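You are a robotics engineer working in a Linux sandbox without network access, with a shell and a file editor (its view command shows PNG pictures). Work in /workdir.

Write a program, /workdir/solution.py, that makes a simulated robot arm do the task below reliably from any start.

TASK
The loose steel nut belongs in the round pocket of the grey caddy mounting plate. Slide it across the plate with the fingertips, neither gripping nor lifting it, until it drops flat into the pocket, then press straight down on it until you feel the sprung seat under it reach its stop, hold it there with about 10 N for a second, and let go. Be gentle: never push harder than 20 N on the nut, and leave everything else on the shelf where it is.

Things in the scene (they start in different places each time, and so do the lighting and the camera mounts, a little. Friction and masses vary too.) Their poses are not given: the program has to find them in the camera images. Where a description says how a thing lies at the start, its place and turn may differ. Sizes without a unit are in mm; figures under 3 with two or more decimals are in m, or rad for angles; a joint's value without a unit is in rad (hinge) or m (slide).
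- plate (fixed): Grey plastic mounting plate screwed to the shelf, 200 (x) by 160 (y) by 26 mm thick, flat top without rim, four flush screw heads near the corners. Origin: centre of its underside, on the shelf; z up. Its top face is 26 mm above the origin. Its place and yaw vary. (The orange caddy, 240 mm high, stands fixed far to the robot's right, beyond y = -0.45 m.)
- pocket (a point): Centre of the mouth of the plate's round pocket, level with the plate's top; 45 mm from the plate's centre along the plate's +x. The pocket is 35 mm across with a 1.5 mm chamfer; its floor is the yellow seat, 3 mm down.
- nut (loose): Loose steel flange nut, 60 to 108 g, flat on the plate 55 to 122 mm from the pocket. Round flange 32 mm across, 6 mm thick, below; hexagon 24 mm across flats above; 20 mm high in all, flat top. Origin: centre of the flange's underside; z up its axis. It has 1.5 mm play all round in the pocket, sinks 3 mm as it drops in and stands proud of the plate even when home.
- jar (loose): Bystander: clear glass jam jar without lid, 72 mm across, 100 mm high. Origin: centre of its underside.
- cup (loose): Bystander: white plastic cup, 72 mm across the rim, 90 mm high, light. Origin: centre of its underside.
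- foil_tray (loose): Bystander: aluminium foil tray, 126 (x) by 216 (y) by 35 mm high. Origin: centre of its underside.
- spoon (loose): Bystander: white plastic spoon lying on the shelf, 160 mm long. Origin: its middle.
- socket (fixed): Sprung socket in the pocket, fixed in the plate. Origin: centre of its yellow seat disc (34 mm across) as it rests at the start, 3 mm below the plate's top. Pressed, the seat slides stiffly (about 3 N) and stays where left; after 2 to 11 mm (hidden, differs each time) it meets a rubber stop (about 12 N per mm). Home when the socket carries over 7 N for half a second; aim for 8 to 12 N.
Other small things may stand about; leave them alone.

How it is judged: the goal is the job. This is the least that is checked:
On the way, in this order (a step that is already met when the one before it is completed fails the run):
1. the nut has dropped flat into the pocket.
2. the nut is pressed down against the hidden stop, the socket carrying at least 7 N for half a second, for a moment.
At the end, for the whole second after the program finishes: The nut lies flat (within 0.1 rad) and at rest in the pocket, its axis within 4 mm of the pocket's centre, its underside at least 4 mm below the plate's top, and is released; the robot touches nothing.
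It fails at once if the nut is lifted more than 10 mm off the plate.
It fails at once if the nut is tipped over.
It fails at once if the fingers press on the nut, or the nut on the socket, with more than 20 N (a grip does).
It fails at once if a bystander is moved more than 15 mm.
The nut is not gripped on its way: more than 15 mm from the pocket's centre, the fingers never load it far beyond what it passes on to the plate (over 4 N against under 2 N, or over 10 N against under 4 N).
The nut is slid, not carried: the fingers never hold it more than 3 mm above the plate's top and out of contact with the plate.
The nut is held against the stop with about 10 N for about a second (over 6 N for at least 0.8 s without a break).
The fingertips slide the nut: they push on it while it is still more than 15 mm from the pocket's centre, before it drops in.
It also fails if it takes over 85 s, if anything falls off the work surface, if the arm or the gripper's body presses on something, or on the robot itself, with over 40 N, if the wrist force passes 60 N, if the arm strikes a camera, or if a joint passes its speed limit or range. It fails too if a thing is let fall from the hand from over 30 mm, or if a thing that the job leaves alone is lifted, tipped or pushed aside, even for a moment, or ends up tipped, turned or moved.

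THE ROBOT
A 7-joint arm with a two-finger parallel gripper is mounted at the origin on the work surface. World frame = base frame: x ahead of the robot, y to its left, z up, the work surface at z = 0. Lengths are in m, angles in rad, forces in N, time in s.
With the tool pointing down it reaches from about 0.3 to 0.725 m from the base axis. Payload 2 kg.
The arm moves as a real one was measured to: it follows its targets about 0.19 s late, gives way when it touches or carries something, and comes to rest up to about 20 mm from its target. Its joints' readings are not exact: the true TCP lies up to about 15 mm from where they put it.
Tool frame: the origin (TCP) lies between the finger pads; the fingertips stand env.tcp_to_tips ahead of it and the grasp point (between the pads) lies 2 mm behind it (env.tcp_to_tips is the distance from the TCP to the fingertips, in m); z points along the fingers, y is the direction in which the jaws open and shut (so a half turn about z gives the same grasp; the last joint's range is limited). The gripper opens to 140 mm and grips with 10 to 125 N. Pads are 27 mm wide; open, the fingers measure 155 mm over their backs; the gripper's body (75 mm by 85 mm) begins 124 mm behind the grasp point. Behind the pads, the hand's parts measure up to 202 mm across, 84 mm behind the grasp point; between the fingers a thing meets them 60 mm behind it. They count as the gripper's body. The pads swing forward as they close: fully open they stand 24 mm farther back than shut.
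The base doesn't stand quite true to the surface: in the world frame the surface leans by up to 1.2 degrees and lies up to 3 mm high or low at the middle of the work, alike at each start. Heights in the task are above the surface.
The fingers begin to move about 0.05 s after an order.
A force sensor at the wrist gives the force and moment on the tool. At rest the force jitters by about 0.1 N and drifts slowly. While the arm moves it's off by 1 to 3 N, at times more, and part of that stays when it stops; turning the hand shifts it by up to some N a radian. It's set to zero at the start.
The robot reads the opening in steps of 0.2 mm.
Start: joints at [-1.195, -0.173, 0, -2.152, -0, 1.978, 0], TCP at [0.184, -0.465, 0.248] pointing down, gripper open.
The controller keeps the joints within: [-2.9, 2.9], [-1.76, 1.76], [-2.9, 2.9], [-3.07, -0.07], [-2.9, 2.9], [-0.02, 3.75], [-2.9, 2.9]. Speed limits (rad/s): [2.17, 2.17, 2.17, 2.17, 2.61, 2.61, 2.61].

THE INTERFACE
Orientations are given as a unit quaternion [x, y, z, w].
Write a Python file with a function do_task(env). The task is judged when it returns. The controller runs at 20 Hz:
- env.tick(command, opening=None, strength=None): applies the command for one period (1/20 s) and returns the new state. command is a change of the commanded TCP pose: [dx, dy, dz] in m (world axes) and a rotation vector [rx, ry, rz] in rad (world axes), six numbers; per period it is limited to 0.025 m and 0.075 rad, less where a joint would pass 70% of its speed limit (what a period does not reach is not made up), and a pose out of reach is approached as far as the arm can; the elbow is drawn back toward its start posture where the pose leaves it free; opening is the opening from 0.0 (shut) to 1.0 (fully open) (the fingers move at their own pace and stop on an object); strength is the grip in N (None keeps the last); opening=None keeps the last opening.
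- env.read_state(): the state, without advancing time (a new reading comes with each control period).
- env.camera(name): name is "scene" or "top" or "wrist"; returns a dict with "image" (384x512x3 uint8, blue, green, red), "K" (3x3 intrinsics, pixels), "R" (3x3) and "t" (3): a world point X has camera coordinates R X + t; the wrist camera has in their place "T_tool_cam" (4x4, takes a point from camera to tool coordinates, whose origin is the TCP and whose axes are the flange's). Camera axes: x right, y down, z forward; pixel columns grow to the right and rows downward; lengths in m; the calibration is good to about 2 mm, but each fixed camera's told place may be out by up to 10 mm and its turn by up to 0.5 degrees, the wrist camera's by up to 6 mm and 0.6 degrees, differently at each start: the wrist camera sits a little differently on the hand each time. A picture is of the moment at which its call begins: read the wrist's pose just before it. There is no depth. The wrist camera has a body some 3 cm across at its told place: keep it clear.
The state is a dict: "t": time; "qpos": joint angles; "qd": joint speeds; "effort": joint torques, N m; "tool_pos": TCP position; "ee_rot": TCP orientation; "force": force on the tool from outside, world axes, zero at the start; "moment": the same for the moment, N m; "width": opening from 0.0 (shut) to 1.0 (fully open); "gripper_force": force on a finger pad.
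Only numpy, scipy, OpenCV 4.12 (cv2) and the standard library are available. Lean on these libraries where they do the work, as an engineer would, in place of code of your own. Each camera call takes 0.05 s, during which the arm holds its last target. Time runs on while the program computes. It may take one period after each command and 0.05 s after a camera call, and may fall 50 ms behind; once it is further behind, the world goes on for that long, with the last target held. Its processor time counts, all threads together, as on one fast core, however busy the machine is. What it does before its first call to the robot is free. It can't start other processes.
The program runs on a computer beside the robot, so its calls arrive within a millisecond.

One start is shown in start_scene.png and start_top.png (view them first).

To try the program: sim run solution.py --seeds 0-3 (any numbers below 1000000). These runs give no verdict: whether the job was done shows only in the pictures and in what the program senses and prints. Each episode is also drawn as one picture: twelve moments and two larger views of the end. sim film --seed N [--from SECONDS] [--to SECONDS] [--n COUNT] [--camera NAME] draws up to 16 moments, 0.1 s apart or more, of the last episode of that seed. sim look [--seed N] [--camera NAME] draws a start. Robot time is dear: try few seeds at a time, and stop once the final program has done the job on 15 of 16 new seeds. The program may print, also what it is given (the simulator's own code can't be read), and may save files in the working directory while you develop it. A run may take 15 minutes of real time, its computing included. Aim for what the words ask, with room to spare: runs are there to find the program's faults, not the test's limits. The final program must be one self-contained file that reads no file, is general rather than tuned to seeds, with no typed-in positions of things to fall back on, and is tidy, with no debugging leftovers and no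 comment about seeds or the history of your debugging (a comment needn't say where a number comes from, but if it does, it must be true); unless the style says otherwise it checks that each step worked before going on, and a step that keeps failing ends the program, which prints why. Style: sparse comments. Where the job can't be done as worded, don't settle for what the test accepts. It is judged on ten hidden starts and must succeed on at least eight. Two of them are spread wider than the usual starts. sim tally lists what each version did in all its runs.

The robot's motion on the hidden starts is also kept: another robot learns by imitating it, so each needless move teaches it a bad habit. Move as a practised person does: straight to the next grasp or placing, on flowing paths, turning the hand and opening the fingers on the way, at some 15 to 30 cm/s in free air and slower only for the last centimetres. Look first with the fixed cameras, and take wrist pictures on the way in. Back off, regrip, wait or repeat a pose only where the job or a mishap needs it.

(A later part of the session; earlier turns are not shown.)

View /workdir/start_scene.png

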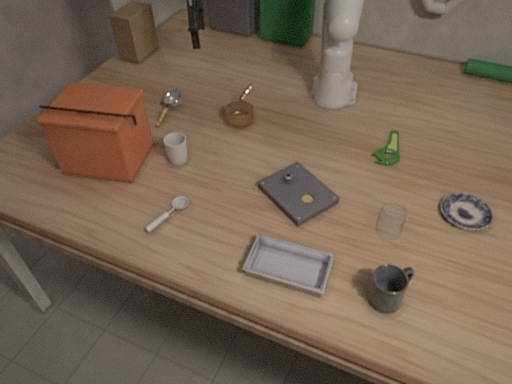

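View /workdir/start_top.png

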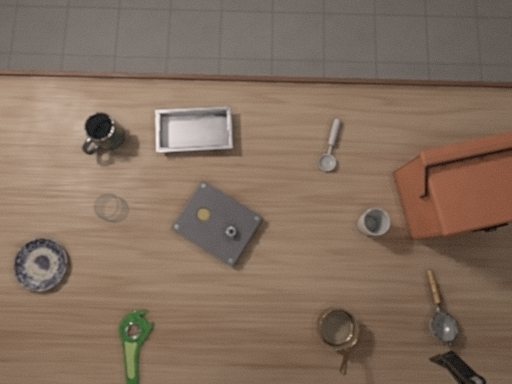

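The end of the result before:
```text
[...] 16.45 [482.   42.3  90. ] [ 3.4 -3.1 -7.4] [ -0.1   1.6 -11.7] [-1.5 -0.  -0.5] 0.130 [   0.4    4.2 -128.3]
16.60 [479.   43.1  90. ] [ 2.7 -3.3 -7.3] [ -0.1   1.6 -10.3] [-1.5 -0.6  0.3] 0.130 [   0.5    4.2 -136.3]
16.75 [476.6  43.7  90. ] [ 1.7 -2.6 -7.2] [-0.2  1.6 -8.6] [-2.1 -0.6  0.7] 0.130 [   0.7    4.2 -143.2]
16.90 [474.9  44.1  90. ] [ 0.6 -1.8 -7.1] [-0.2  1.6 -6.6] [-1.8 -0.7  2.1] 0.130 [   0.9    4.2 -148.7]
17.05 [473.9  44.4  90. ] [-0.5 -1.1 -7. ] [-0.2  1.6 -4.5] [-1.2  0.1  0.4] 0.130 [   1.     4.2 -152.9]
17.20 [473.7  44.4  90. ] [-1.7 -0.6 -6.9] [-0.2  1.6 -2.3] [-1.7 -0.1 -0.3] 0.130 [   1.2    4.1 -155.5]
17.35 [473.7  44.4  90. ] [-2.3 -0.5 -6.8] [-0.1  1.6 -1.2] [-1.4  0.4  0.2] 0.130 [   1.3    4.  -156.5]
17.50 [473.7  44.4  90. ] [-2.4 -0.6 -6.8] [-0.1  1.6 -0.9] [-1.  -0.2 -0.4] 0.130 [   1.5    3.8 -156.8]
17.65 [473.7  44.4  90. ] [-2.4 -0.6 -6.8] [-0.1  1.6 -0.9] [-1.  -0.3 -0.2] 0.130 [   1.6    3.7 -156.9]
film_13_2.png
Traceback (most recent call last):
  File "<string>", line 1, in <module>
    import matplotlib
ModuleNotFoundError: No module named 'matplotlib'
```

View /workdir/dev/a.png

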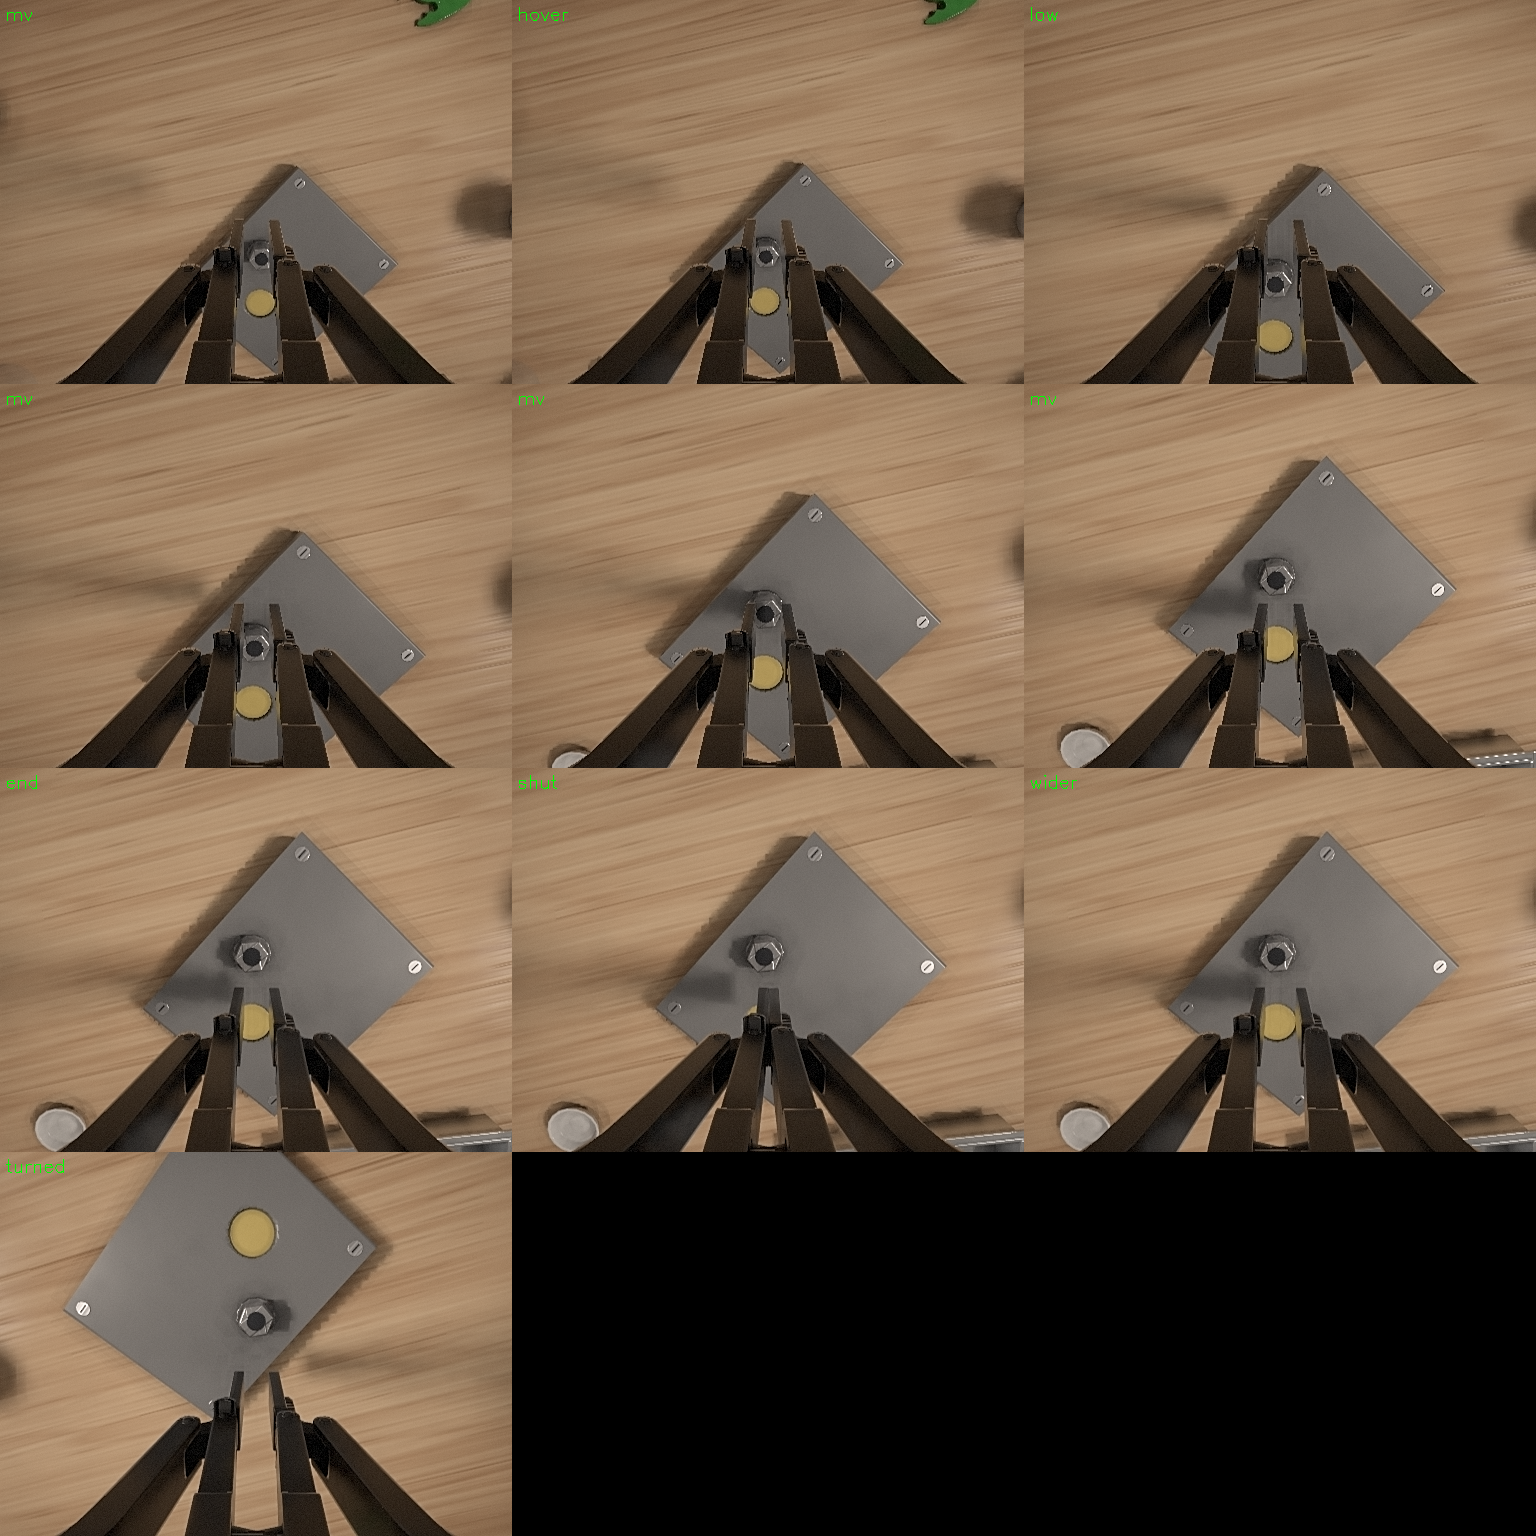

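```bash
cd /workdir; cat > dev/z2.py <<'E'
import pickle,cv2,numpy as np
log,pics,*_=pickle.load(open('dev/e1.pkl','rb'))
Z=lambda im,f:cv2.resize(im,None,fx=f,fy=f,interpolation=cv2.INTER_CUBIC)
a=pics[5][2]['image'][150:384,130:450];b=pics[-1][2]['image'][30:264,60:380]
def w(im):
    im=im.astype('f4');v=(im[...,2]+im[...,1]-2*im[...,0])/(im.sum(2)+15)
    return cv2.cvtColor(np.clip(v*500,0,255).astype('u1'),cv2.COLOR_GRAY2BGR)
cv2.imwrite('dev/a.png',Z(np.vstack([np.hstack([a,b]),np.hstack([w(a),w(b)])]),3))
D=[pickle.load(open(f'/workdir/dev/snap_{k}.pkl','rb'))['wrist']['image'] for k in (0,7)]
cv2.imwrite('dev/b.png',cv2.convertScaleAbs(Z(np.vstack([np.hstack([d[210:310,80:170],d[210:310,345:435]]) for d in D]),6),alpha=1.5))
E
python3 dev/z2.py
```

View /workdir/dev/a.png

View /workdir/dev/b.png

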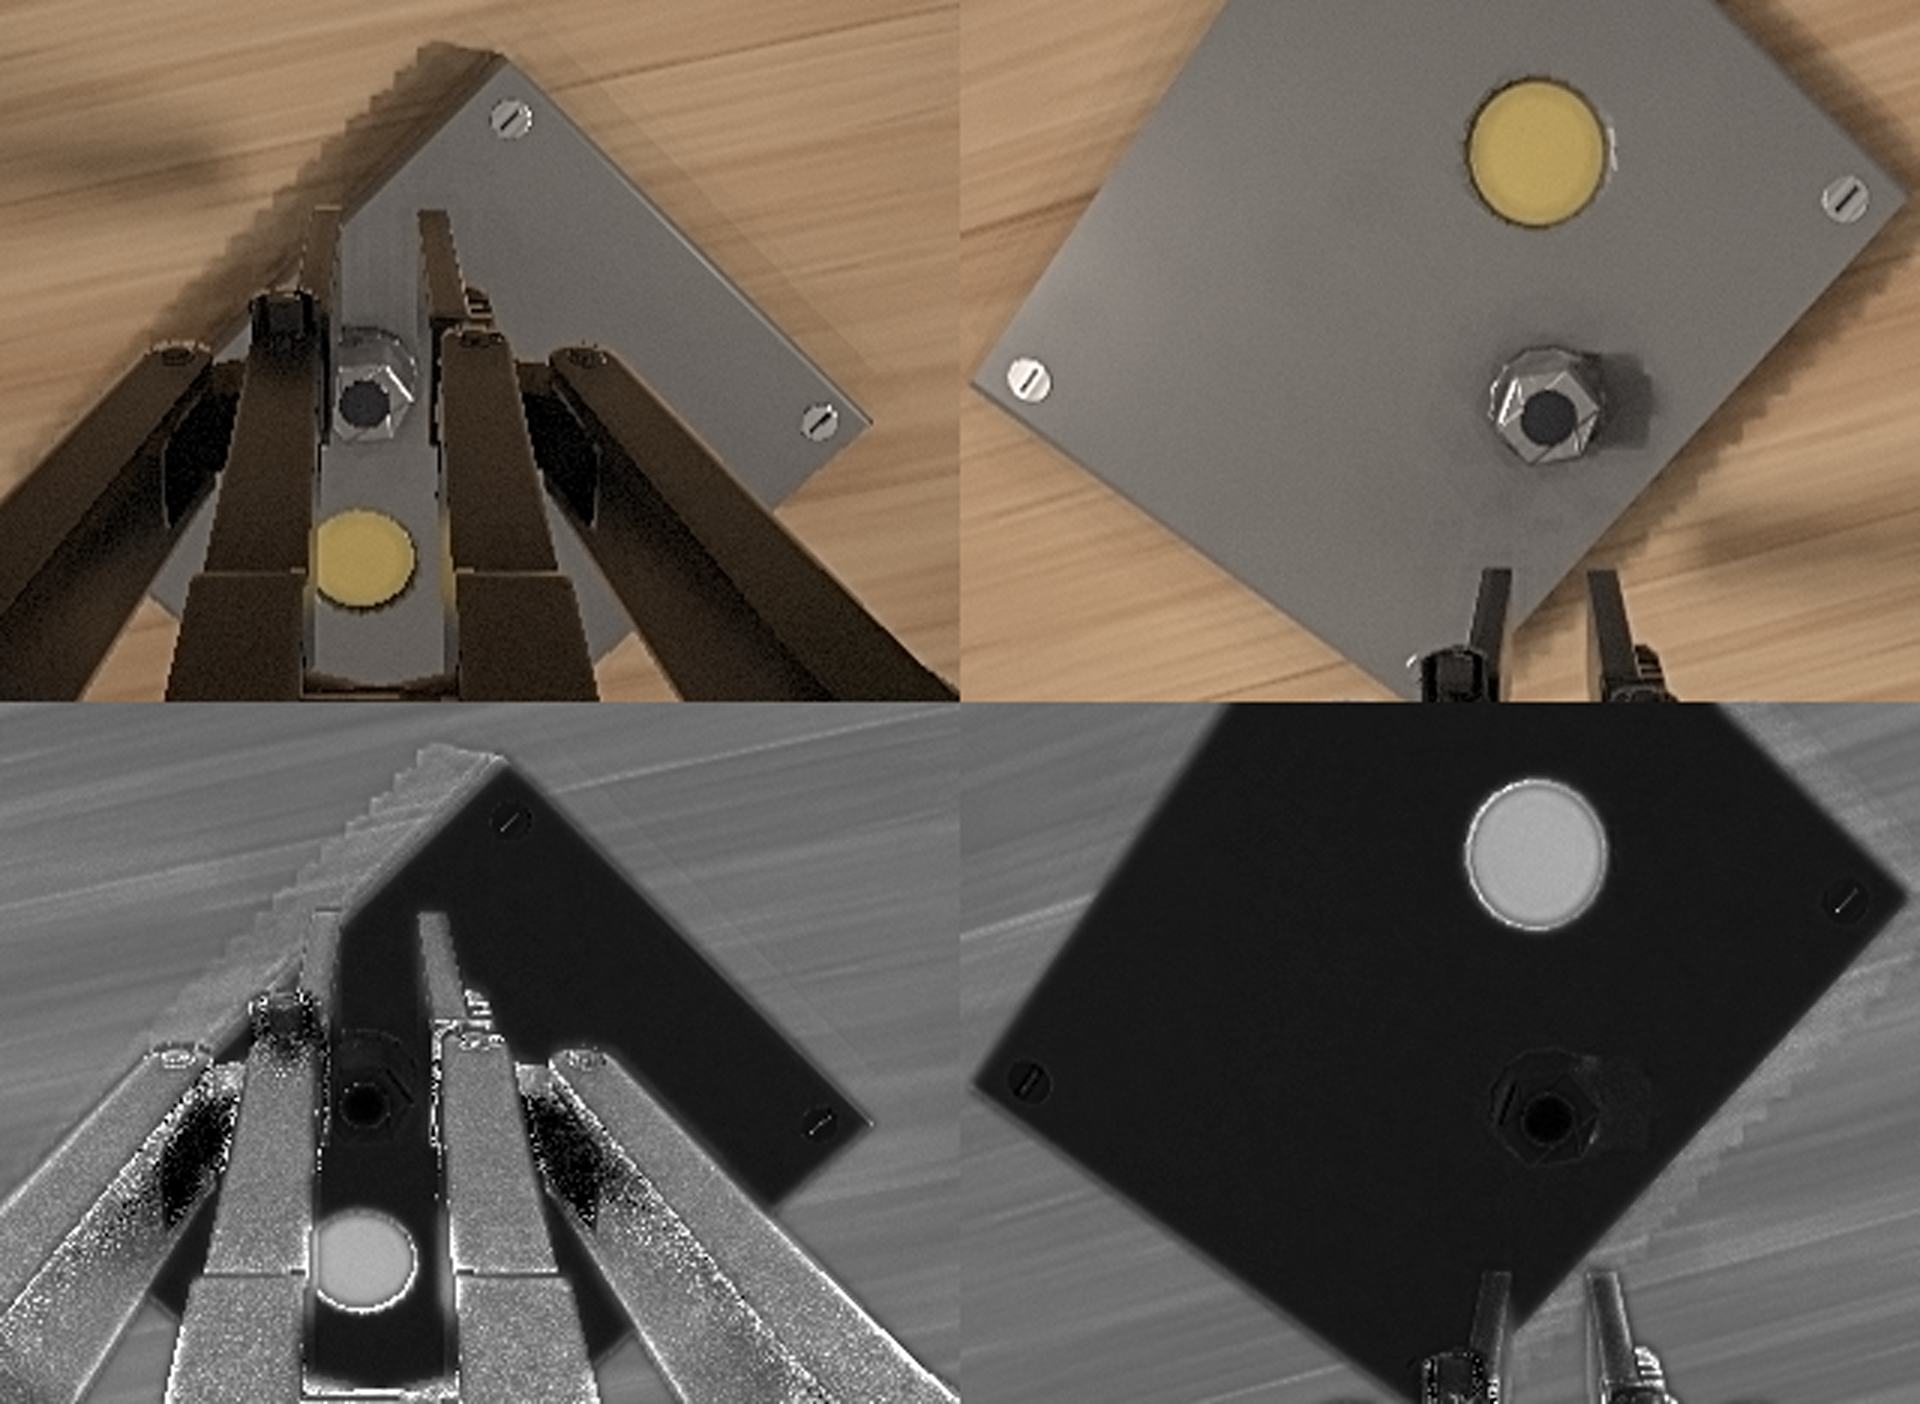

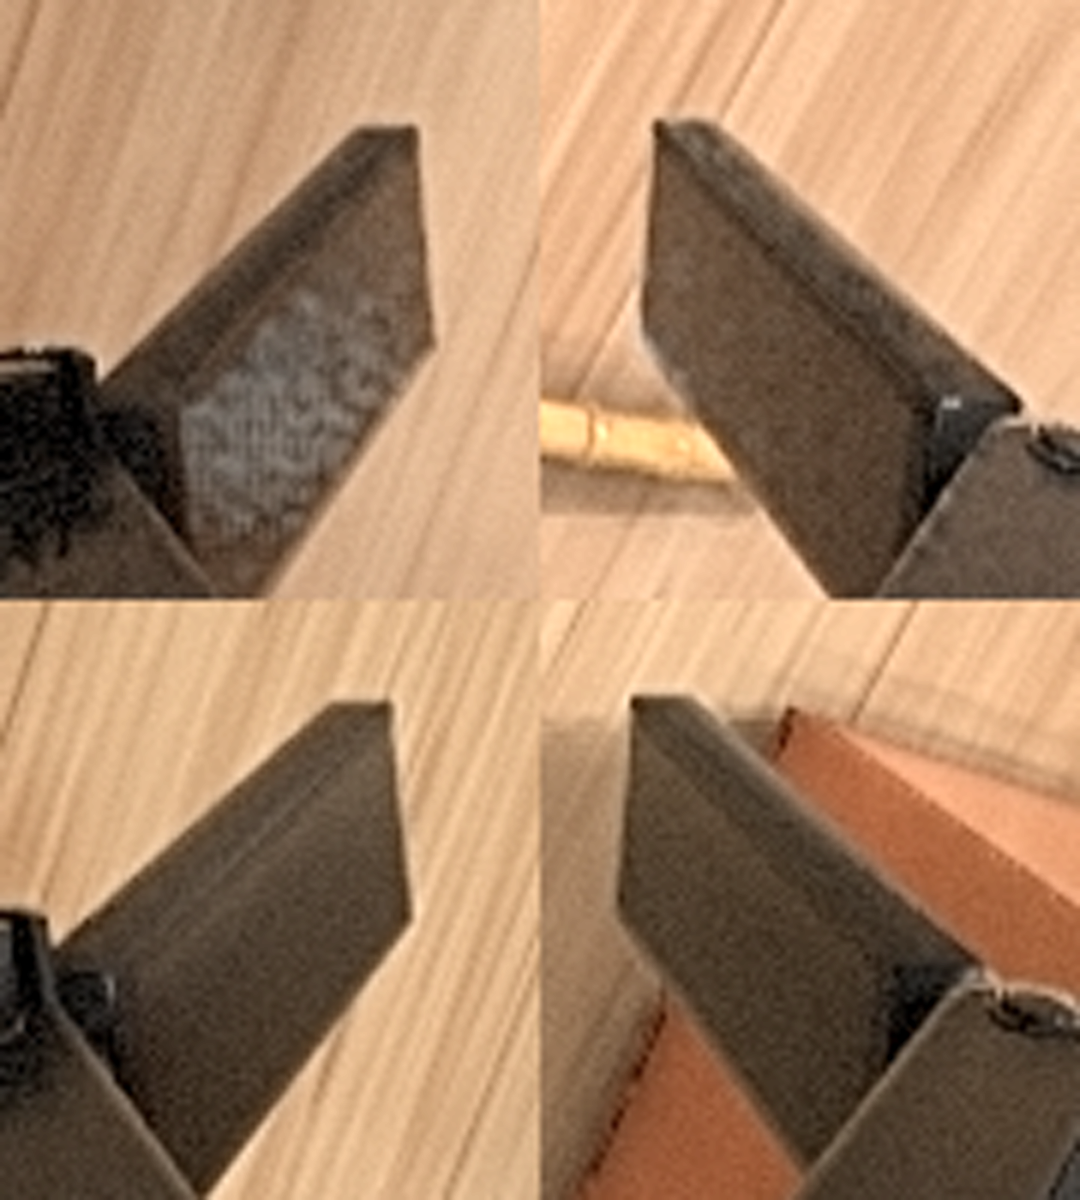

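```bash
cd /workdir; cat > dev/vis.py <<'E'
import cv2
import numpy as np
from scipy.ndimage import map_coordinates
from scipy.optimize import least_squares
from scipy.spatial.transform import Rotation

PLATE_HALF = np.array([0.100, 0.080])
PLATE_TOP = 0.026
POCKET_X = 0.045
SEAT_RADIUS, SEAT_DEPTH = 0.017, 0.003
NUT_HEIGHT = 0.020
PAD_HALF_WIDTH, PAD_THICKNESS = 0.0135, 0.007
STROKE, SWING = 0.140, 0.024

def pose(position, rotvec=(0, 0, 0)):
    T = np.eye(4)
    T[:3, :3] = cv2.Rodrigues(np.array(rotvec, float))[0]
    T[:3, 3] = position
    return T

def apply(T, points):
    return points @ T[:3, :3].T + T[:3, 3]

def project(K, T, points):
    p = apply(T, points) @ K.T
    return p[..., :2] / p[..., 2:]

def sample(channel, uv):
    return map_coordinates(channel, [uv[..., 1], uv[..., 0]], order=1, mode="nearest")

def circle(count):
    angle = np.arange(count) * 2 * np.pi / count
    return np.c_[np.cos(angle), np.sin(angle), np.zeros(count)]

def outline(corners, spacing):
    points, tangents = [], []
    for a, b in zip(corners[:-1], corners[1:]):
        length = np.linalg.norm(b - a)
        count = max(int(length / spacing), 2)
        points.append(np.linspace(a, b, count + 2)[1:-1])
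        tangents.append(np.tile((b - a) / length, (count, 1)))
    return np.vstack(points), np.vstack(tangents)

def image_normals(K, T, points, tangents):
    uv = project(K, T, points)
    along = project(K, T, points + 1e-4 * tangents) - uv
    along /= np.linalg.norm(along, axis=1, keepdims=True)
    return uv, np.c_[-along[:, 1], along[:, 0]]

def find_edges(channel, uv, normals, reach):
    steps = np.arange(-reach - 1, reach + 1.1, 0.5)
    profile = sample(channel, uv[:, None] + steps[:, None] * normals[:, None])
    rise = profile[:, 4:] - profile[:, :-4]
    best = rise.argmax(1)
    inner = best.clip(1, rise.shape[1] - 2)
    a, b, c = (rise[np.arange(len(uv)), inner + i] for i in (-1, 0, 1))
    offset = steps[inner + 2] + 0.25 * (c - a) / np.maximum(2 * b - a - c, 1e-6)
    return uv + offset[:, None] * normals, np.where(best == inner, b, 0)

def fit_pose(K, T, cov, points, edges, normals, scale, weight=1.0):
    whiten = np.linalg.cholesky(np.linalg.inv(cov)).T
    def misfit(x):
        return ((project(K, T @ pose(x[:3], x[3:]), points) - edges) * normals).sum(1)
    def residuals(x):
        return np.r_[weight * np.arcsinh(misfit(x) / scale), whiten @ x]
    fit = least_squares(residuals, np.zeros(6), method="lm", x_scale=np.sqrt(np.diag(cov)), ftol=1e-3, max_nfev=60)
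    return fit.x, np.linalg.inv(fit.jac.T @ fit.jac), misfit(fit.x)

def warmth(image):
    b, g, r = cv2.split(image.astype(np.float32))
    return cv2.GaussianBlur((r + g - 2 * b) / (r + g + b + 15), (0, 0), 0.7)

def brightness(image):
    return cv2.GaussianBlur(image.astype(np.float32).mean(2), (0, 0), 0.6)

def calibrate_wrist(shot, tcp_to_tips):
    K, T = shot["K"], np.linalg.inv(shot["T_tool_cam"])
    x, y, z = PAD_HALF_WIDTH, STROKE / 2, tcp_to_tips - SWING
    back = y + PAD_THICKNESS
    pad = np.array([[-x, back, z - 0.04], [-x, back, z], [-x, y, z], [x, y, z], [x, y, z - 0.03]])
    sides = [outline(corners, 0.002) for corners in (pad[::-1], pad * [1, -1, 1])]
    points, tangents = (np.vstack(part) for part in zip(*sides))
    grey = brightness(shot["image"])
    _, normals = image_normals(K, T, points, tangents)
    span = np.arange(-0.009, 0.0091, 0.001)
    shifts = np.stack(np.meshgrid(span, span, span[::3]), -1).reshape(-1, 3)
    uv = project(K, T, points[::2] + shifts[:, None])
    contrast = np.log((sample(grey, uv + 1.5 * normals[::2]) + 5) / (sample(grey, uv - 1.5 * normals[::2]) + 5))
    start = shifts[contrast.clip(-0.5, 0.5).mean(1).argmax()]
    T = T @ pose(start)
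    cov = np.diag([0.004] * 3 + [0.005] * 3) ** 2
    edges, strength = find_edges(grey, project(K, T, points), normals, 3)
    good = strength > 6
    step, _, misfit = fit_pose(K, T, cov, points[good], edges[good], normals[good], 0.4, 0.5)
    global DBG; DBG=(points[good],misfit,contrast.clip(-0.5, 0.5).mean(1).max(),good.mean())
    return T @ pose(step[:3], step[3:])
E
cat > dev/t1.py <<'E'
import sys;sys.path.insert(0,'dev')
import vis,pickle,time
from vis import *
np.set_printoptions(precision=2,suppress=True,linewidth=170)
A=[];M=[]
for k in range(12):
    w=pickle.load(open(f'dev/snap_{k}.pkl','rb'))['wrist'];t=time.time()
    T=calibrate_wrist(w,0.017);C=np.linalg.inv(T);D=C@np.linalg.inv(w['T_tool_cam'])
    a=np.r_[(C-w['T_tool_cam'])[:3,3]*1e3,np.degrees(cv2.Rodrigues(D[:3,:3])[0].ravel())];A.append(a)
    p,m,c,g=vis.DBG
    print(k,a,m.std(),c,g,time.time()-t)
    if g==1:M.append(m);P=p
    if k==2:T2=T;K=w['K']
print(np.mean(A,0),np.std(A,0));print(np.c_[P*1e3,np.mean(M,0)][::3])
C=np.linalg.inv(T2)
for uv in [(243,220),(233,220),(229,245),(213,248),(210,268),(185,263),(176,268),(57,383),(231,383),(234,341),(240,290),(270,220),(279,220),(285,245),(294,253),(300,268),(323,265),(335,271),(455,383),(283,383),(281,341),(275,290)]:
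    r=C[:3,:3]@np.linalg.solve(K,[*uv,1]);print(uv,1e3*(C[:3,3]+r*(-0.0135-C[0,3])/r[0]))
E
python3 dev/t1.py
```

```text
0 [-3.73  1.1   4.17  0.1   0.1   0.16] 0.8750896262865284 0.39857632 1.0 0.022447824478149414
1 [ 0.79  0.1  -2.05  0.12  0.08  0.15] 0.7497372476076966 0.36755267 0.8921568627450981 0.01453852653503418
2 [-4.7   0.48  1.42 -0.18  0.11 -0.27] 0.7824406396371187 0.38914594 1.0 0.015430212020874023
3 [ 0.09 -0.22  4.75  0.1   0.05  0.04] 0.7146403243646372 0.43437162 1.0 0.014355182647705078
4 [-2.68 -4.35  3.16  0.05  0.06  0.09] 0.8898599014633288 0.41170257 0.9901960784313726 0.014464616775512695
5 [ 4.    1.1  -0.17 -0.12  0.1  -0.33] 0.7633559507241048 0.42053908 1.0 0.014437675476074219
6 [-1.74 -2.39  3.55 -0.25  0.09 -0.38] 0.735095378832614 0.35496247 0.9313725490196079 0.01468205451965332
7 [-1.38 -2.24  3.91 -0.22  0.08 -0.25] 0.7130465283566331 0.37653404 0.8529411764705882 0.01375722885131836
8 [-0.7   1.46  6.78  0.11  0.05  0.13] 0.6040184268768326 0.38201895 0.8529411764705882 0.013730525970458984
9 [-0.11  2.2   3.79 -0.07  0.14 -0.16] 0.7303428527989501 0.39784867 1.0 0.014355659484863281
10 [-3.7  -4.18 -0.85  0.13  0.12  0.14] 0.6787023846061971 0.4699244 1.0 0.014517068862915039
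11 [-5.1   1.79  0.72 -0.27  0.1  -0.38] 0.8944114799666298 0.36860102 0.9705882352941176 0.015093803405761719
[-1.58 -0.43  2.43 -0.04  0.09 -0.09] [2.5  2.19 2.49 0.15 0.03 0.21]
[[ 13.5   70.   -35.12   1.4 ]
 [ 13.5   70.   -29.5    1.37]
 [ 13.5   70.   -23.88   1.44]
 [ 13.5   70.   -18.25   1.33]
 [ 13.5   70.   -12.62   1.37]
 [ 11.57  70.    -7.     0.21]
 [  5.79  70.    -7.     0.03]
 [  0.    70.    -7.     0.03]
 [ -5.79  70.    -7.     0.04]
 [-11.57  70.    -7.    -0.04]
 [-13.5   75.25  -7.    -0.35]
 [-13.5   77.   -12.71   0.15]
 [-13.5   77.   -18.43   0.21]
 [-13.5   77.   -24.14   0.18]
 [-13.5   77.   -29.86   0.13]
 [-13.5   77.   -35.57   0.22]
 [-13.5   77.   -41.29   0.15]
 [-13.5  -77.   -45.1    0.2 ]
 [-13.5  -77.   -39.38   0.03]
 [-13.5  -77.   -33.67   0.15]
 [-13.5  -77.   -27.95   0.16]
 [-13.5  -77.   -22.24   0.23]
 [-13.5  -77.   -16.52   0.24]
 [-13.5  -77.   -10.81   0.38]
 [-13.5  -73.5   -7.    -0.39]
 [ -9.64 -70.    -7.     0.15]
 [ -3.86 -70.    -7.     0.07]
 [  1.93 -70.    -7.    -0.05]
 [  7.71 -70.    -7.    -0.01]
 [ 13.5  -70.    -8.88   1.93]
 [ 13.5  -70.   -14.5    1.76]
 [ 13.5  -70.   -20.12   2.16]
 [ 13.5  -70.   -25.75   1.9 ]
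 [ 13.5  -70.   -31.38   1.93]]
(243, 220) [-13.5    9.51  15.41]
(233, 220) [-13.5   16.8   15.29]
(229, 245) [-13.5   15.9  -31.55]
(213, 248) [-13.5   24.7  -36.09]
(210, 268) [-13.5   22.94 -61.02]
(185, 263) [-13.5   36.54 -55.6 ]
(176, 268) [-13.5   39.8  -61.23]
(57, 383) [ -13.5    56.14 -131.93]
(231, 383) [ -13.5     7.19 -131.53]
(234, 341) [ -13.5     7.5  -114.13]
(240, 290) [-13.5    7.04 -81.63]
(270, 220) [-13.5  -10.19  15.73]
(279, 220) [-13.5  -16.77  15.84]
(285, 245) [-13.5  -16.98 -31.09]
(294, 253) [-13.5  -20.95 -42.41]
(300, 268) [-13.5  -21.84 -60.47]
(323, 265) [-13.5 -34.  -57. ]
(335, 271) [-13.5  -38.54 -63.46]
(455, 383) [ -13.5   -56.23 -131.  ]
(283, 383) [ -13.5    -7.49 -131.41]
(281, 341) [ -13.5    -8.27 -113.98]
(275, 290) [-13.5   -8.16 -81.46]
```

```bash
cd /workdir; sed -i 's/PAD_HALF_WIDTH, PAD_THICKNESS = 0.0135, 0.007/PAD_HALF_WIDTH, PAD_THICKNESS = 0.0143, 0.007/' dev/vis.py; python3 dev/t1.py | head -48
cat > dev/vis2.py <<'E'
from vis import *
SPOT_RADIUS=0.007
def plate_outline(grow=0.0, spacing=0.006):
    corners = (PLATE_HALF + grow) * np.array([[1, 1], [1, -1], [-1, -1], [-1, 1], [1, 1]]) - [POCKET_X, 0]
    return outline(np.c_[corners, np.zeros(5)][::-1], spacing)

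def hand_mask(K, T_cam_tool, shape):
    profile = np.array([[0.009, 0.018], [0.017, 0.018], [0.017, -0.028], [0.026, -0.034], [0.024, -0.055],
                        [0.039, -0.055], [0.065, -0.145], [0.0075, -0.145], [0.0075, -0.05]])
    mask = np.zeros(shape, np.uint8)
    for side in (1, -1):
        for x in (-0.0145, 0.0, 0.0145):
            uv = project(K, T_cam_tool, np.c_[np.full(len(profile), x), profile * [side, 1]])
            cv2.fillPoly(mask, [uv.round().astype(np.int32)], 1)
    return mask

def plan_view(channel, K, T, centre, half, step):
    size = 2 * round(half / step) + 1
    corner = centre[:2] - step * (size // 2)
    grid = np.array([[step, 0, corner[0]], [0, step, corner[1]], [0, 0, centre[2]], [0, 0, 1]])
    return cv2.warpPerspective(channel, K @ T[:3] @ grid, (size, size), flags=cv2.INTER_LINEAR | cv2.WARP_INVERSE_MAP)

def fit_plate(K, T, cov, warm, visible, reach, nut=None):
    rim, rim_tangents = plate_outline()
    ring = circle(36)
    seat = ring * SEAT_RADIUS - [0, 0, SEAT_DEPTH]
    points = np.vstack([rim, seat])
    tangents = np.vstack([rim_tangents, np.cross(ring, [0, 0, 1])])
    total = np.zeros(6)
    uv, normals = image_normals(K, T, points, tangents)
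    edges, strength = find_edges(warm, uv, normals, reach)
    good = (strength > 0.06) & (sample(visible, edges+2*normals) > 0.99) & (sample(visible, edges-2*normals) > 0.99) & (sample(visible, uv) > 0.99)
    step, cov, misfit = fit_pose(K, T, cov, points[good], edges[good], normals[good], 0.5, 0.5)
    return T @ pose(step[:3], step[3:]), cov, misfit, edges[good], np.arange(len(good))[good] >= len(rim)
E
cat > dev/t2.py <<'E'
import sys;sys.path.insert(0,'dev')
import pickle,time
from vis2 import *
np.set_printoptions(precision=2,suppress=True,linewidth=170)
w=pickle.load(open('dev/snap_2.pkl','rb'))['wrist'];K=w['K']
C=calibrate_wrist(w,0.017)
log,pics,pocket,yaw,nut=pickle.load(open('dev/e1.pkl','rb'))
m=hand_mask(K,C,(384,512))
vis=(1-cv2.dilate(m,np.ones((3,3)))).astype('f4');vis[[0,-1]]=0;vis[:,[0,-1]]=0
P=pose([*pocket,.026],[0,0,yaw]);ims=[]
for tag,s,c in pics[3:]:
    if tag in('shut','wider'):continue
    W=C@np.linalg.inv(pose(s['tool_pos'],Rotation.from_quat(s['ee_rot']).as_rotvec()))
    wm=warmth(c['image']);T=W@P;t=time.time()
    for r in (14,8,3,2):
        T,cov,mf,e,st=fit_plate(K,T,np.diag([.01]*3+[.02]*3)**2,wm,vis,r)
    P=np.linalg.inv(W)@T
    print(tag,P[:3,3]*1e3,np.degrees(P[:2,2]),np.sqrt(np.diag(cov))*1e3,len(e),np.median(abs(mf)).round(2),mf[st].mean().round(2),round(time.time()-t,3))
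    im=c['image'].copy();im[m>0,0]=120;im=cv2.resize(im,None,fx=1.5,fy=1.5)
    for p,f in zip(e,mf): cv2.circle(im,tuple(((p+.5)*1.5).astype(int)),1,(0,255,0) if abs(f)<.6 else (0,0,255),-1)
    ims.append(im)
cv2.imwrite('dev/a.png',np.vstack([np.hstack([ims[0],ims[2]]),np.hstack(ims[-2:])]))
E
python3 dev/t2.py
```

View /workdir/dev/a.png

```text
0 [-4.63  1.01  4.25  0.08  0.09  0.15] 1.2453239254238655 0.33678305 0.8846153846153846 0.021869421005249023
1 [ 0.01  0.14 -2.05  0.15  0.05  0.2 ] 0.4127840074953874 0.32781428 0.75 0.01597881317138672
2 [-5.28  0.51  1.31 -0.17  0.04 -0.25] 1.2337036064436908 0.33102465 0.8461538461538461 0.016226768493652344
3 [-0.69 -0.29  4.72  0.08  0.02  0.02] 1.2397519632002179 0.34286216 0.875 0.01833653450012207
4 [-3.39 -4.27  3.09  0.06  0.01  0.08] 0.5374833526297351 0.3398423 0.75 0.015692949295043945
5 [ 3.25  1.05 -0.23 -0.12  0.05 -0.31] 0.500588717603102 0.33802187 0.7307692307692307 0.014965295791625977
6 [-2.46 -2.33  3.52 -0.24  0.02 -0.39] 0.5227276008225441 0.33318144 0.7596153846153846 0.01701664924621582
7 [-2.15 -2.24  3.87 -0.21  0.07 -0.23] 1.3462165153190278 0.32283095 0.875 0.017258644104003906
8 [-1.5   1.46  6.75  0.12  0.02  0.18] 0.6628360816329223 0.3251137 0.7596153846153846 0.015627384185791016
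9 [-0.85  2.29  3.75 -0.04  0.08 -0.14] 0.3284194197998832 0.3232749 0.7019230769230769 0.015510082244873047
10 [-4.45 -4.19 -0.9   0.13  0.07  0.15] 0.8434298714483245 0.350407 0.7692307692307693 0.01784205436706543
11 [-5.83  1.7   0.63 -0.31  0.03 -0.42] 0.48776538877314557 0.30034584 0.7115384615384616 0.016081809997558594
[-2.33 -0.43  2.39 -0.04  0.05 -0.08] [2.48 2.17 2.51 0.16 0.03 0.22]
mv [577.73  10.65  26.88] [-0.39 -0.78] [ 0.24  0.72  1.3  14.82  9.51  3.58] 64 0.15 0.18 0.009
hover [578.33  11.18  24.5 ] [-2.34 -1.02] [ 0.23  0.47  1.11 13.1   8.61  3.4 ] 64 0.14 0.1 0.006
low [578.16  12.99  28.33] [-7.43  1.28] [ 0.24  0.53  1.01 15.33 12.44  4.  ] 62 0.3 0.8 0.008
mv [576.63  13.57  30.18] [-9.61  2.58] [ 0.32  0.34  0.87 13.01 13.59  3.41] 69 0.16 0.38 0.006
mv [576.2   14.27  30.78] [-7.8  2.9] [ 0.42  0.22  1.01 12.29 13.86  2.68] 78 0.35 0.77 0.008
mv [577.94  13.51  26.22] [-2.72 -0.24] [ 0.33  0.2   0.77 11.16 13.12  2.35] 77 0.18 1.38 0.008
end [578.25  13.11  24.76] [-0.65 -1.15] [0.27 0.19 0.47 7.93 8.01 2.15] 76 0.1 1.43 0.007
turned [579.25  10.81  27.9 ] [-2.27 -0.4 ] [ 0.29  0.26  0.66 10.52  8.6   2.29] 88 0.27 0.72 0.008
Traceback (most recent call last):
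  File "/workdir/dev/t1.py", line 14, in <module>
    print(np.mean(A,0),np.std(A,0));print(np.c_[P*1e3,np.mean(M,0)][::3])
                                                ^
NameError: name 'P' is not defined. Did you mean: 'p'?
```

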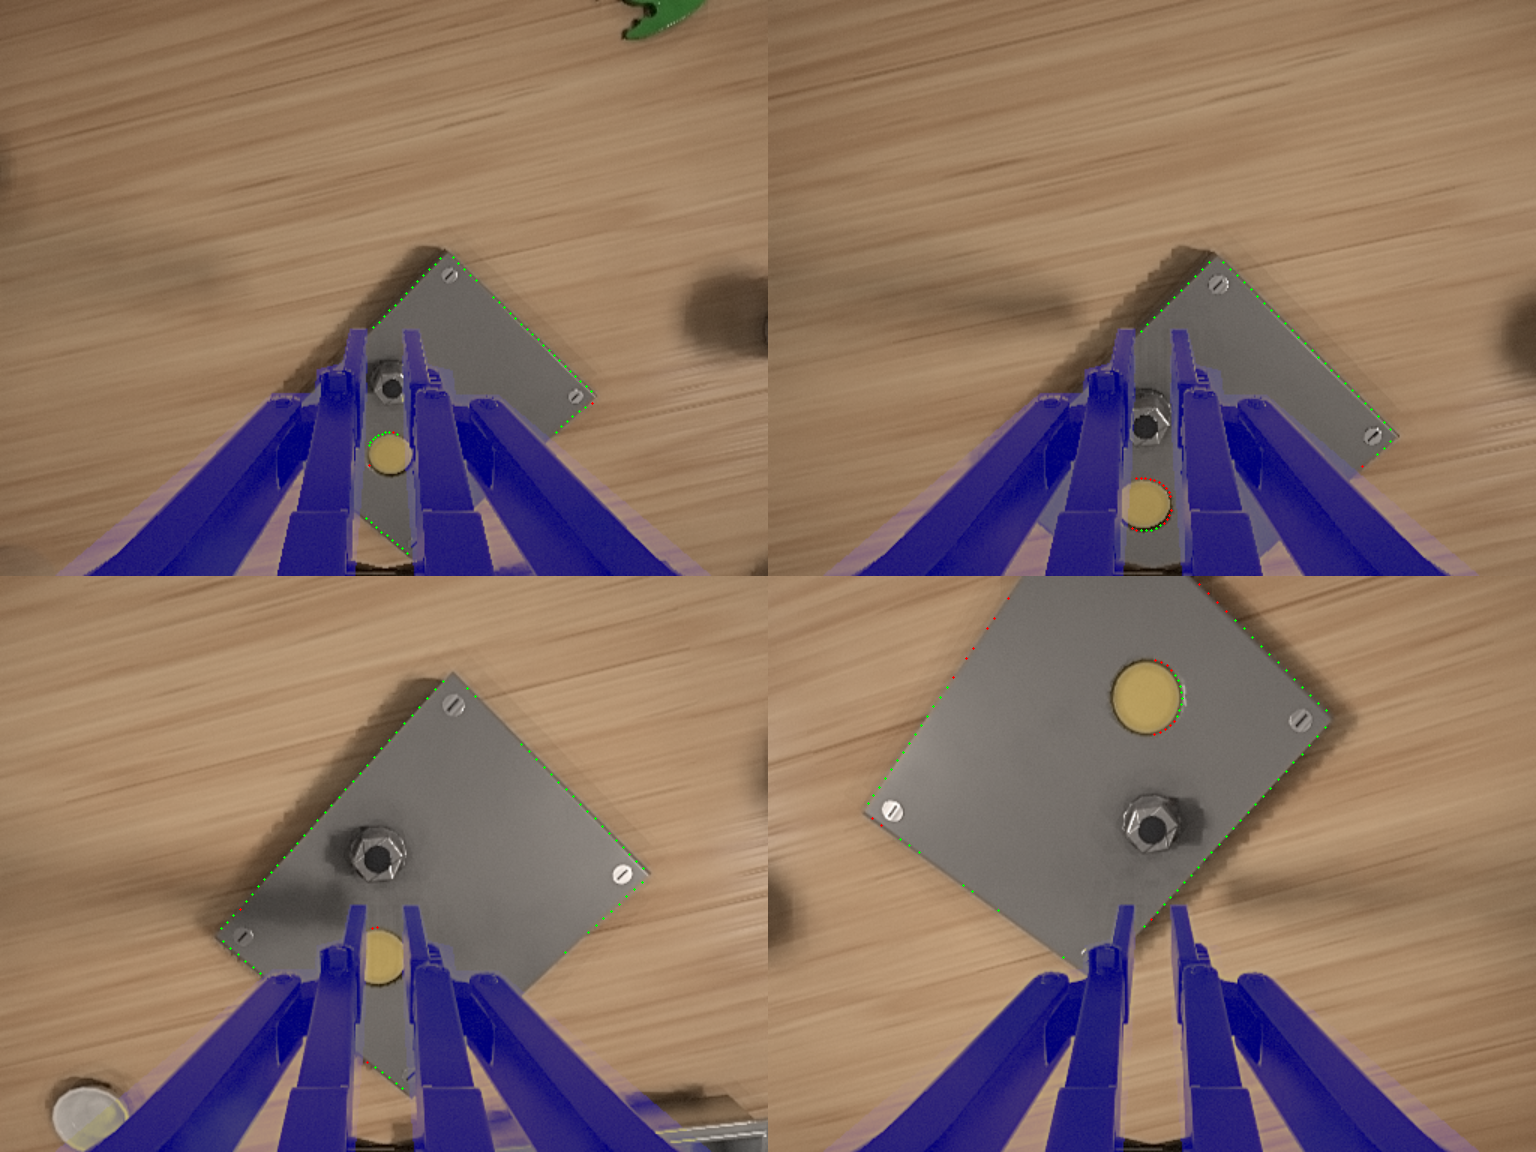

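```bash
cd /workdir; sed -i 's/PAD_HALF_WIDTH, PAD_THICKNESS = 0.0143, 0.007/PAD_HALF_WIDTH, PAD_THICKNESS = 0.0127, 0.007/' dev/vis.py; python3 dev/t1.py | head -48
cat >> dev/t2.py <<'E'
im=cv2.resize(c['image'],None,fx=4,fy=4,interpolation=cv2.INTER_CUBIC)
rim,tg=plate_outline();ring=circle(36)
for pts,tg in ((rim,tg),(ring*.017-[0,0,.003],np.cross(ring,[0,0,1]))):
    uv,n=image_normals(K,T,pts,tg);e,s=find_edges(wm,uv,n,5)
    print(((e-uv)*n).sum(1)[s>.06].round(1))
    for p,q in zip(uv,e):
        cv2.circle(im,tuple(((p+.5)*4).astype(int)),1,(0,255,0),-1);cv2.circle(im,tuple(((q+.5)*4).astype(int)),1,(0,0,255),-1)
cv2.imwrite('dev/a.png',im[:1050,220:1540])
for r,sl in ((80,slice(222,236)),(80,slice(270,284)),(80,slice(108,124)),(190,slice(108,124))):
    print(c['image'][r,sl].T)
E
python3 dev/t2.py
```

View /workdir/dev/a.png

```text
0 [-2.97  1.23  4.19  0.15  0.11  0.18] 0.32069025309444554 0.47065315 1.0 0.025127410888671875
1 [ 1.55  0.14 -2.05  0.15  0.1   0.21] 0.46464427487571297 0.4139945 0.99 0.020147323608398438
2 [-3.89  0.49  1.34 -0.17  0.12 -0.24] 0.21602164949707753 0.46695876 1.0 0.02087998390197754
3 [ 0.96 -0.13  4.67  0.13  0.01  0.06] 0.19438415111062177 0.5 1.0 0.018197298049926758
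4 [-1.93 -4.28  3.1   0.07  0.07  0.12] 0.48093955116971676 0.4597243 1.0 0.01817488670349121
5 [ 4.84  1.22 -0.24 -0.08  0.07 -0.28] 0.21264876699379717 0.49898857 1.0 0.018578290939331055
6 [-0.88 -2.29  3.51 -0.21  0.06 -0.34] 0.4896043502122977 0.43740642 1.0 0.019379854202270508
7 [-0.47 -2.32  3.9  -0.16  0.12  0.02] 0.7916622911023423 0.40799436 0.98 0.017250537872314453
8 [0.08 1.51 6.79 0.13 0.07 0.19] 0.26425821563807356 0.45429698 1.0 0.018496990203857422
9 [ 0.63  2.32  3.8  -0.02  0.14 -0.1 ] 0.24748119577516692 0.47878757 1.0 0.017700910568237305
10 [-2.86 -4.07 -0.97  0.16  0.09  0.17] 0.19331169386083347 0.49814805 1.0 0.017945289611816406
11 [-4.19  1.76  0.66 -0.26  0.1  -0.3 ] 0.4223663200913493 0.43639508 1.0 0.018681049346923828
[-0.76 -0.37  2.39 -0.01  0.09 -0.03] [2.49 2.2  2.51 0.15 0.03 0.21]
[[ 12.7   70.   -35.12  -0.01]
 [ 12.7   70.   -29.5    0.02]
 [ 12.7   70.   -23.88   0.06]
 [ 12.7   70.   -18.25   0.02]
 [ 12.7   70.   -12.62   0.06]
 [ 10.75  70.    -7.     0.03]
 [  4.88  70.    -7.     0.09]
 [ -0.98  70.    -7.     0.09]
 [ -6.84  70.    -7.     0.08]
 [-12.7   71.75  -7.    -0.42]
 [-12.7   77.    -8.9    0.1 ]
 [-12.7   77.   -14.62   0.1 ]
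 [-12.7   77.   -20.33   0.08]
 [-12.7   77.   -26.05   0.07]
 [-12.7   77.   -31.76  -0.06]
 [-12.7   77.   -37.48   0.01]
 [-12.7   77.   -43.19   0.01]
 [-12.7  -77.   -43.19   0.4 ]
 [-12.7  -77.   -37.48   0.18]
 [-12.7  -77.   -31.76   0.28]
 [-12.7  -77.   -26.05   0.25]
 [-12.7  -77.   -20.33   0.35]
 [-12.7  -77.   -14.62   0.34]
 [-12.7  -77.    -8.9    0.41]
 [-12.7  -71.75  -7.    -0.43]
 [ -6.84 -70.    -7.     0.04]
 [ -0.98 -70.    -7.     0.12]
 [  4.88 -70.    -7.     0.1 ]
 [ 10.75 -70.    -7.     0.06]
 [ 12.7  -70.   -12.62   0.33]
 [ 12.7  -70.   -18.25   0.54]
 [ 12.7  -70.   -23.88   0.37]
 [ 12.7  -70.   -29.5    0.5 ]
 [ 12.7  -70.   -35.12   0.4 ]]
(243, 220) [-13.5    9.42  12.79]
mv [579.43  10.16  27.31] [-0.33 -0.74] [ 0.24  0.73  1.3  14.83  9.52  3.59] 65 0.14 0.33 0.01
hover [580.08  10.74  24.76] [-2.36 -1.  ] [ 0.23  0.52  1.12 13.13  8.74  3.53] 60 0.14 0.11 0.008
low [579.74  12.53  28.62] [-7.7   1.28] [ 0.24  0.54  1.   15.45 12.39  4.01] 59 0.25 0.77 0.01
mv [578.21  13.18  30.49] [-9.97  2.65] [ 0.32  0.35  0.88 12.93 13.66  3.45] 66 0.16 0.32 0.008
mv [577.86  13.89  30.72] [-8.06  2.84] [ 0.41  0.22  1.01 11.97 13.95  2.7 ] 79 0.37 0.75 0.01
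mv [579.55  13.12  26.5 ] [-3.03 -0.12] [ 0.33  0.21  0.82 11.16 13.38  2.39] 76 0.21 1.34 0.01
end [579.93  12.67  24.88] [-0.73 -1.13] [0.27 0.19 0.49 8.05 8.02 2.15] 75 0.11 1.44 0.008
turned [577.58  11.34  27.9 ] [-2.23 -0.39] [ 0.3   0.26  0.68 10.49  8.75  2.29] 86 0.27 0.72 0.01
[ 0.7  0.7  0.7  0.7  0.6  0.9  0.3  0.4  0.6  0.2  0.3  0.1  0.1  0.2  0.   0.1 -0.2 -0.3 -0.3 -0.3 -0.8 -0.6 -0.3 -0.4 -0.3 -0.2 -0.2  0.1 -0.1 -0.3  4.5 -0.1 -4.3
  0.7  0.5  0.6  0.6  0.4  0.3  0.2  0.1  0.2  0.2  0.1 -0.1  0.1  0.1  0.1  0.1  0.   0.  -0.1  0.1 -0.1 -0.1 -0.3  0.2 -0.4 -0.3 -0.5  0.4 -0.   0.1  0.  -0.2 -0.
 -0.1 -0.4 -0.4 -0.5 -0.3 -0.5 -0.8 -0.7 -0.8 -1.   0.2]
[-0.7 -1.2 -1.6 -1.6 -2.1 -2.6 -2.7 -3.  -3.6 -3.6 -3.9 -3.9 -4.  -3.8 -3.9 -3.9 -3.6 -3.5 -3.6 -3.3 -2.8 -2.6 -2.2 -1.6 -1.4 -1.1 -0.7 -0.8 -0.3 -0.1 -0.  -0.3 -0.1
 -0.3 -0.2 -0.5]
[[108 105 107 106  92  81  50  33  80  85  81  86  87  93]
 [113 110 112 112 100  93  68  60 116 129 130 140 144 152]
 [119 116 118 118 107 101  79  73 132 149 152 164 169 177]]
[[ 82  86  90 101  61  61 102 173  93 102 104 107 105 101]
 [141 141 141 144  94  84 117 183 100 109 110 112 111 107]
 [165 165 163 163 111  97 127 191 108 115 116 118 116 112]]
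[[102 101  98  96  97 100 104 109 115 115 119 118 119 116 117 119]
 [131 130 127 124 123 124 125 126 128 125 127 125 125 122 123 125]
 [163 161 157 153 151 150 147 143 142 135 135 132 132 129 130 131]]
[[ 87  93 104 107 112 110 112 112 112 111 112 111 110 112 112 115]
 [100 104 112 115 119 116 118 118 117 116 118 117 115 117 118 120]
 [114 115 122 123 126 123 124 124 123 122 124 123 121 123 123 126]]
```

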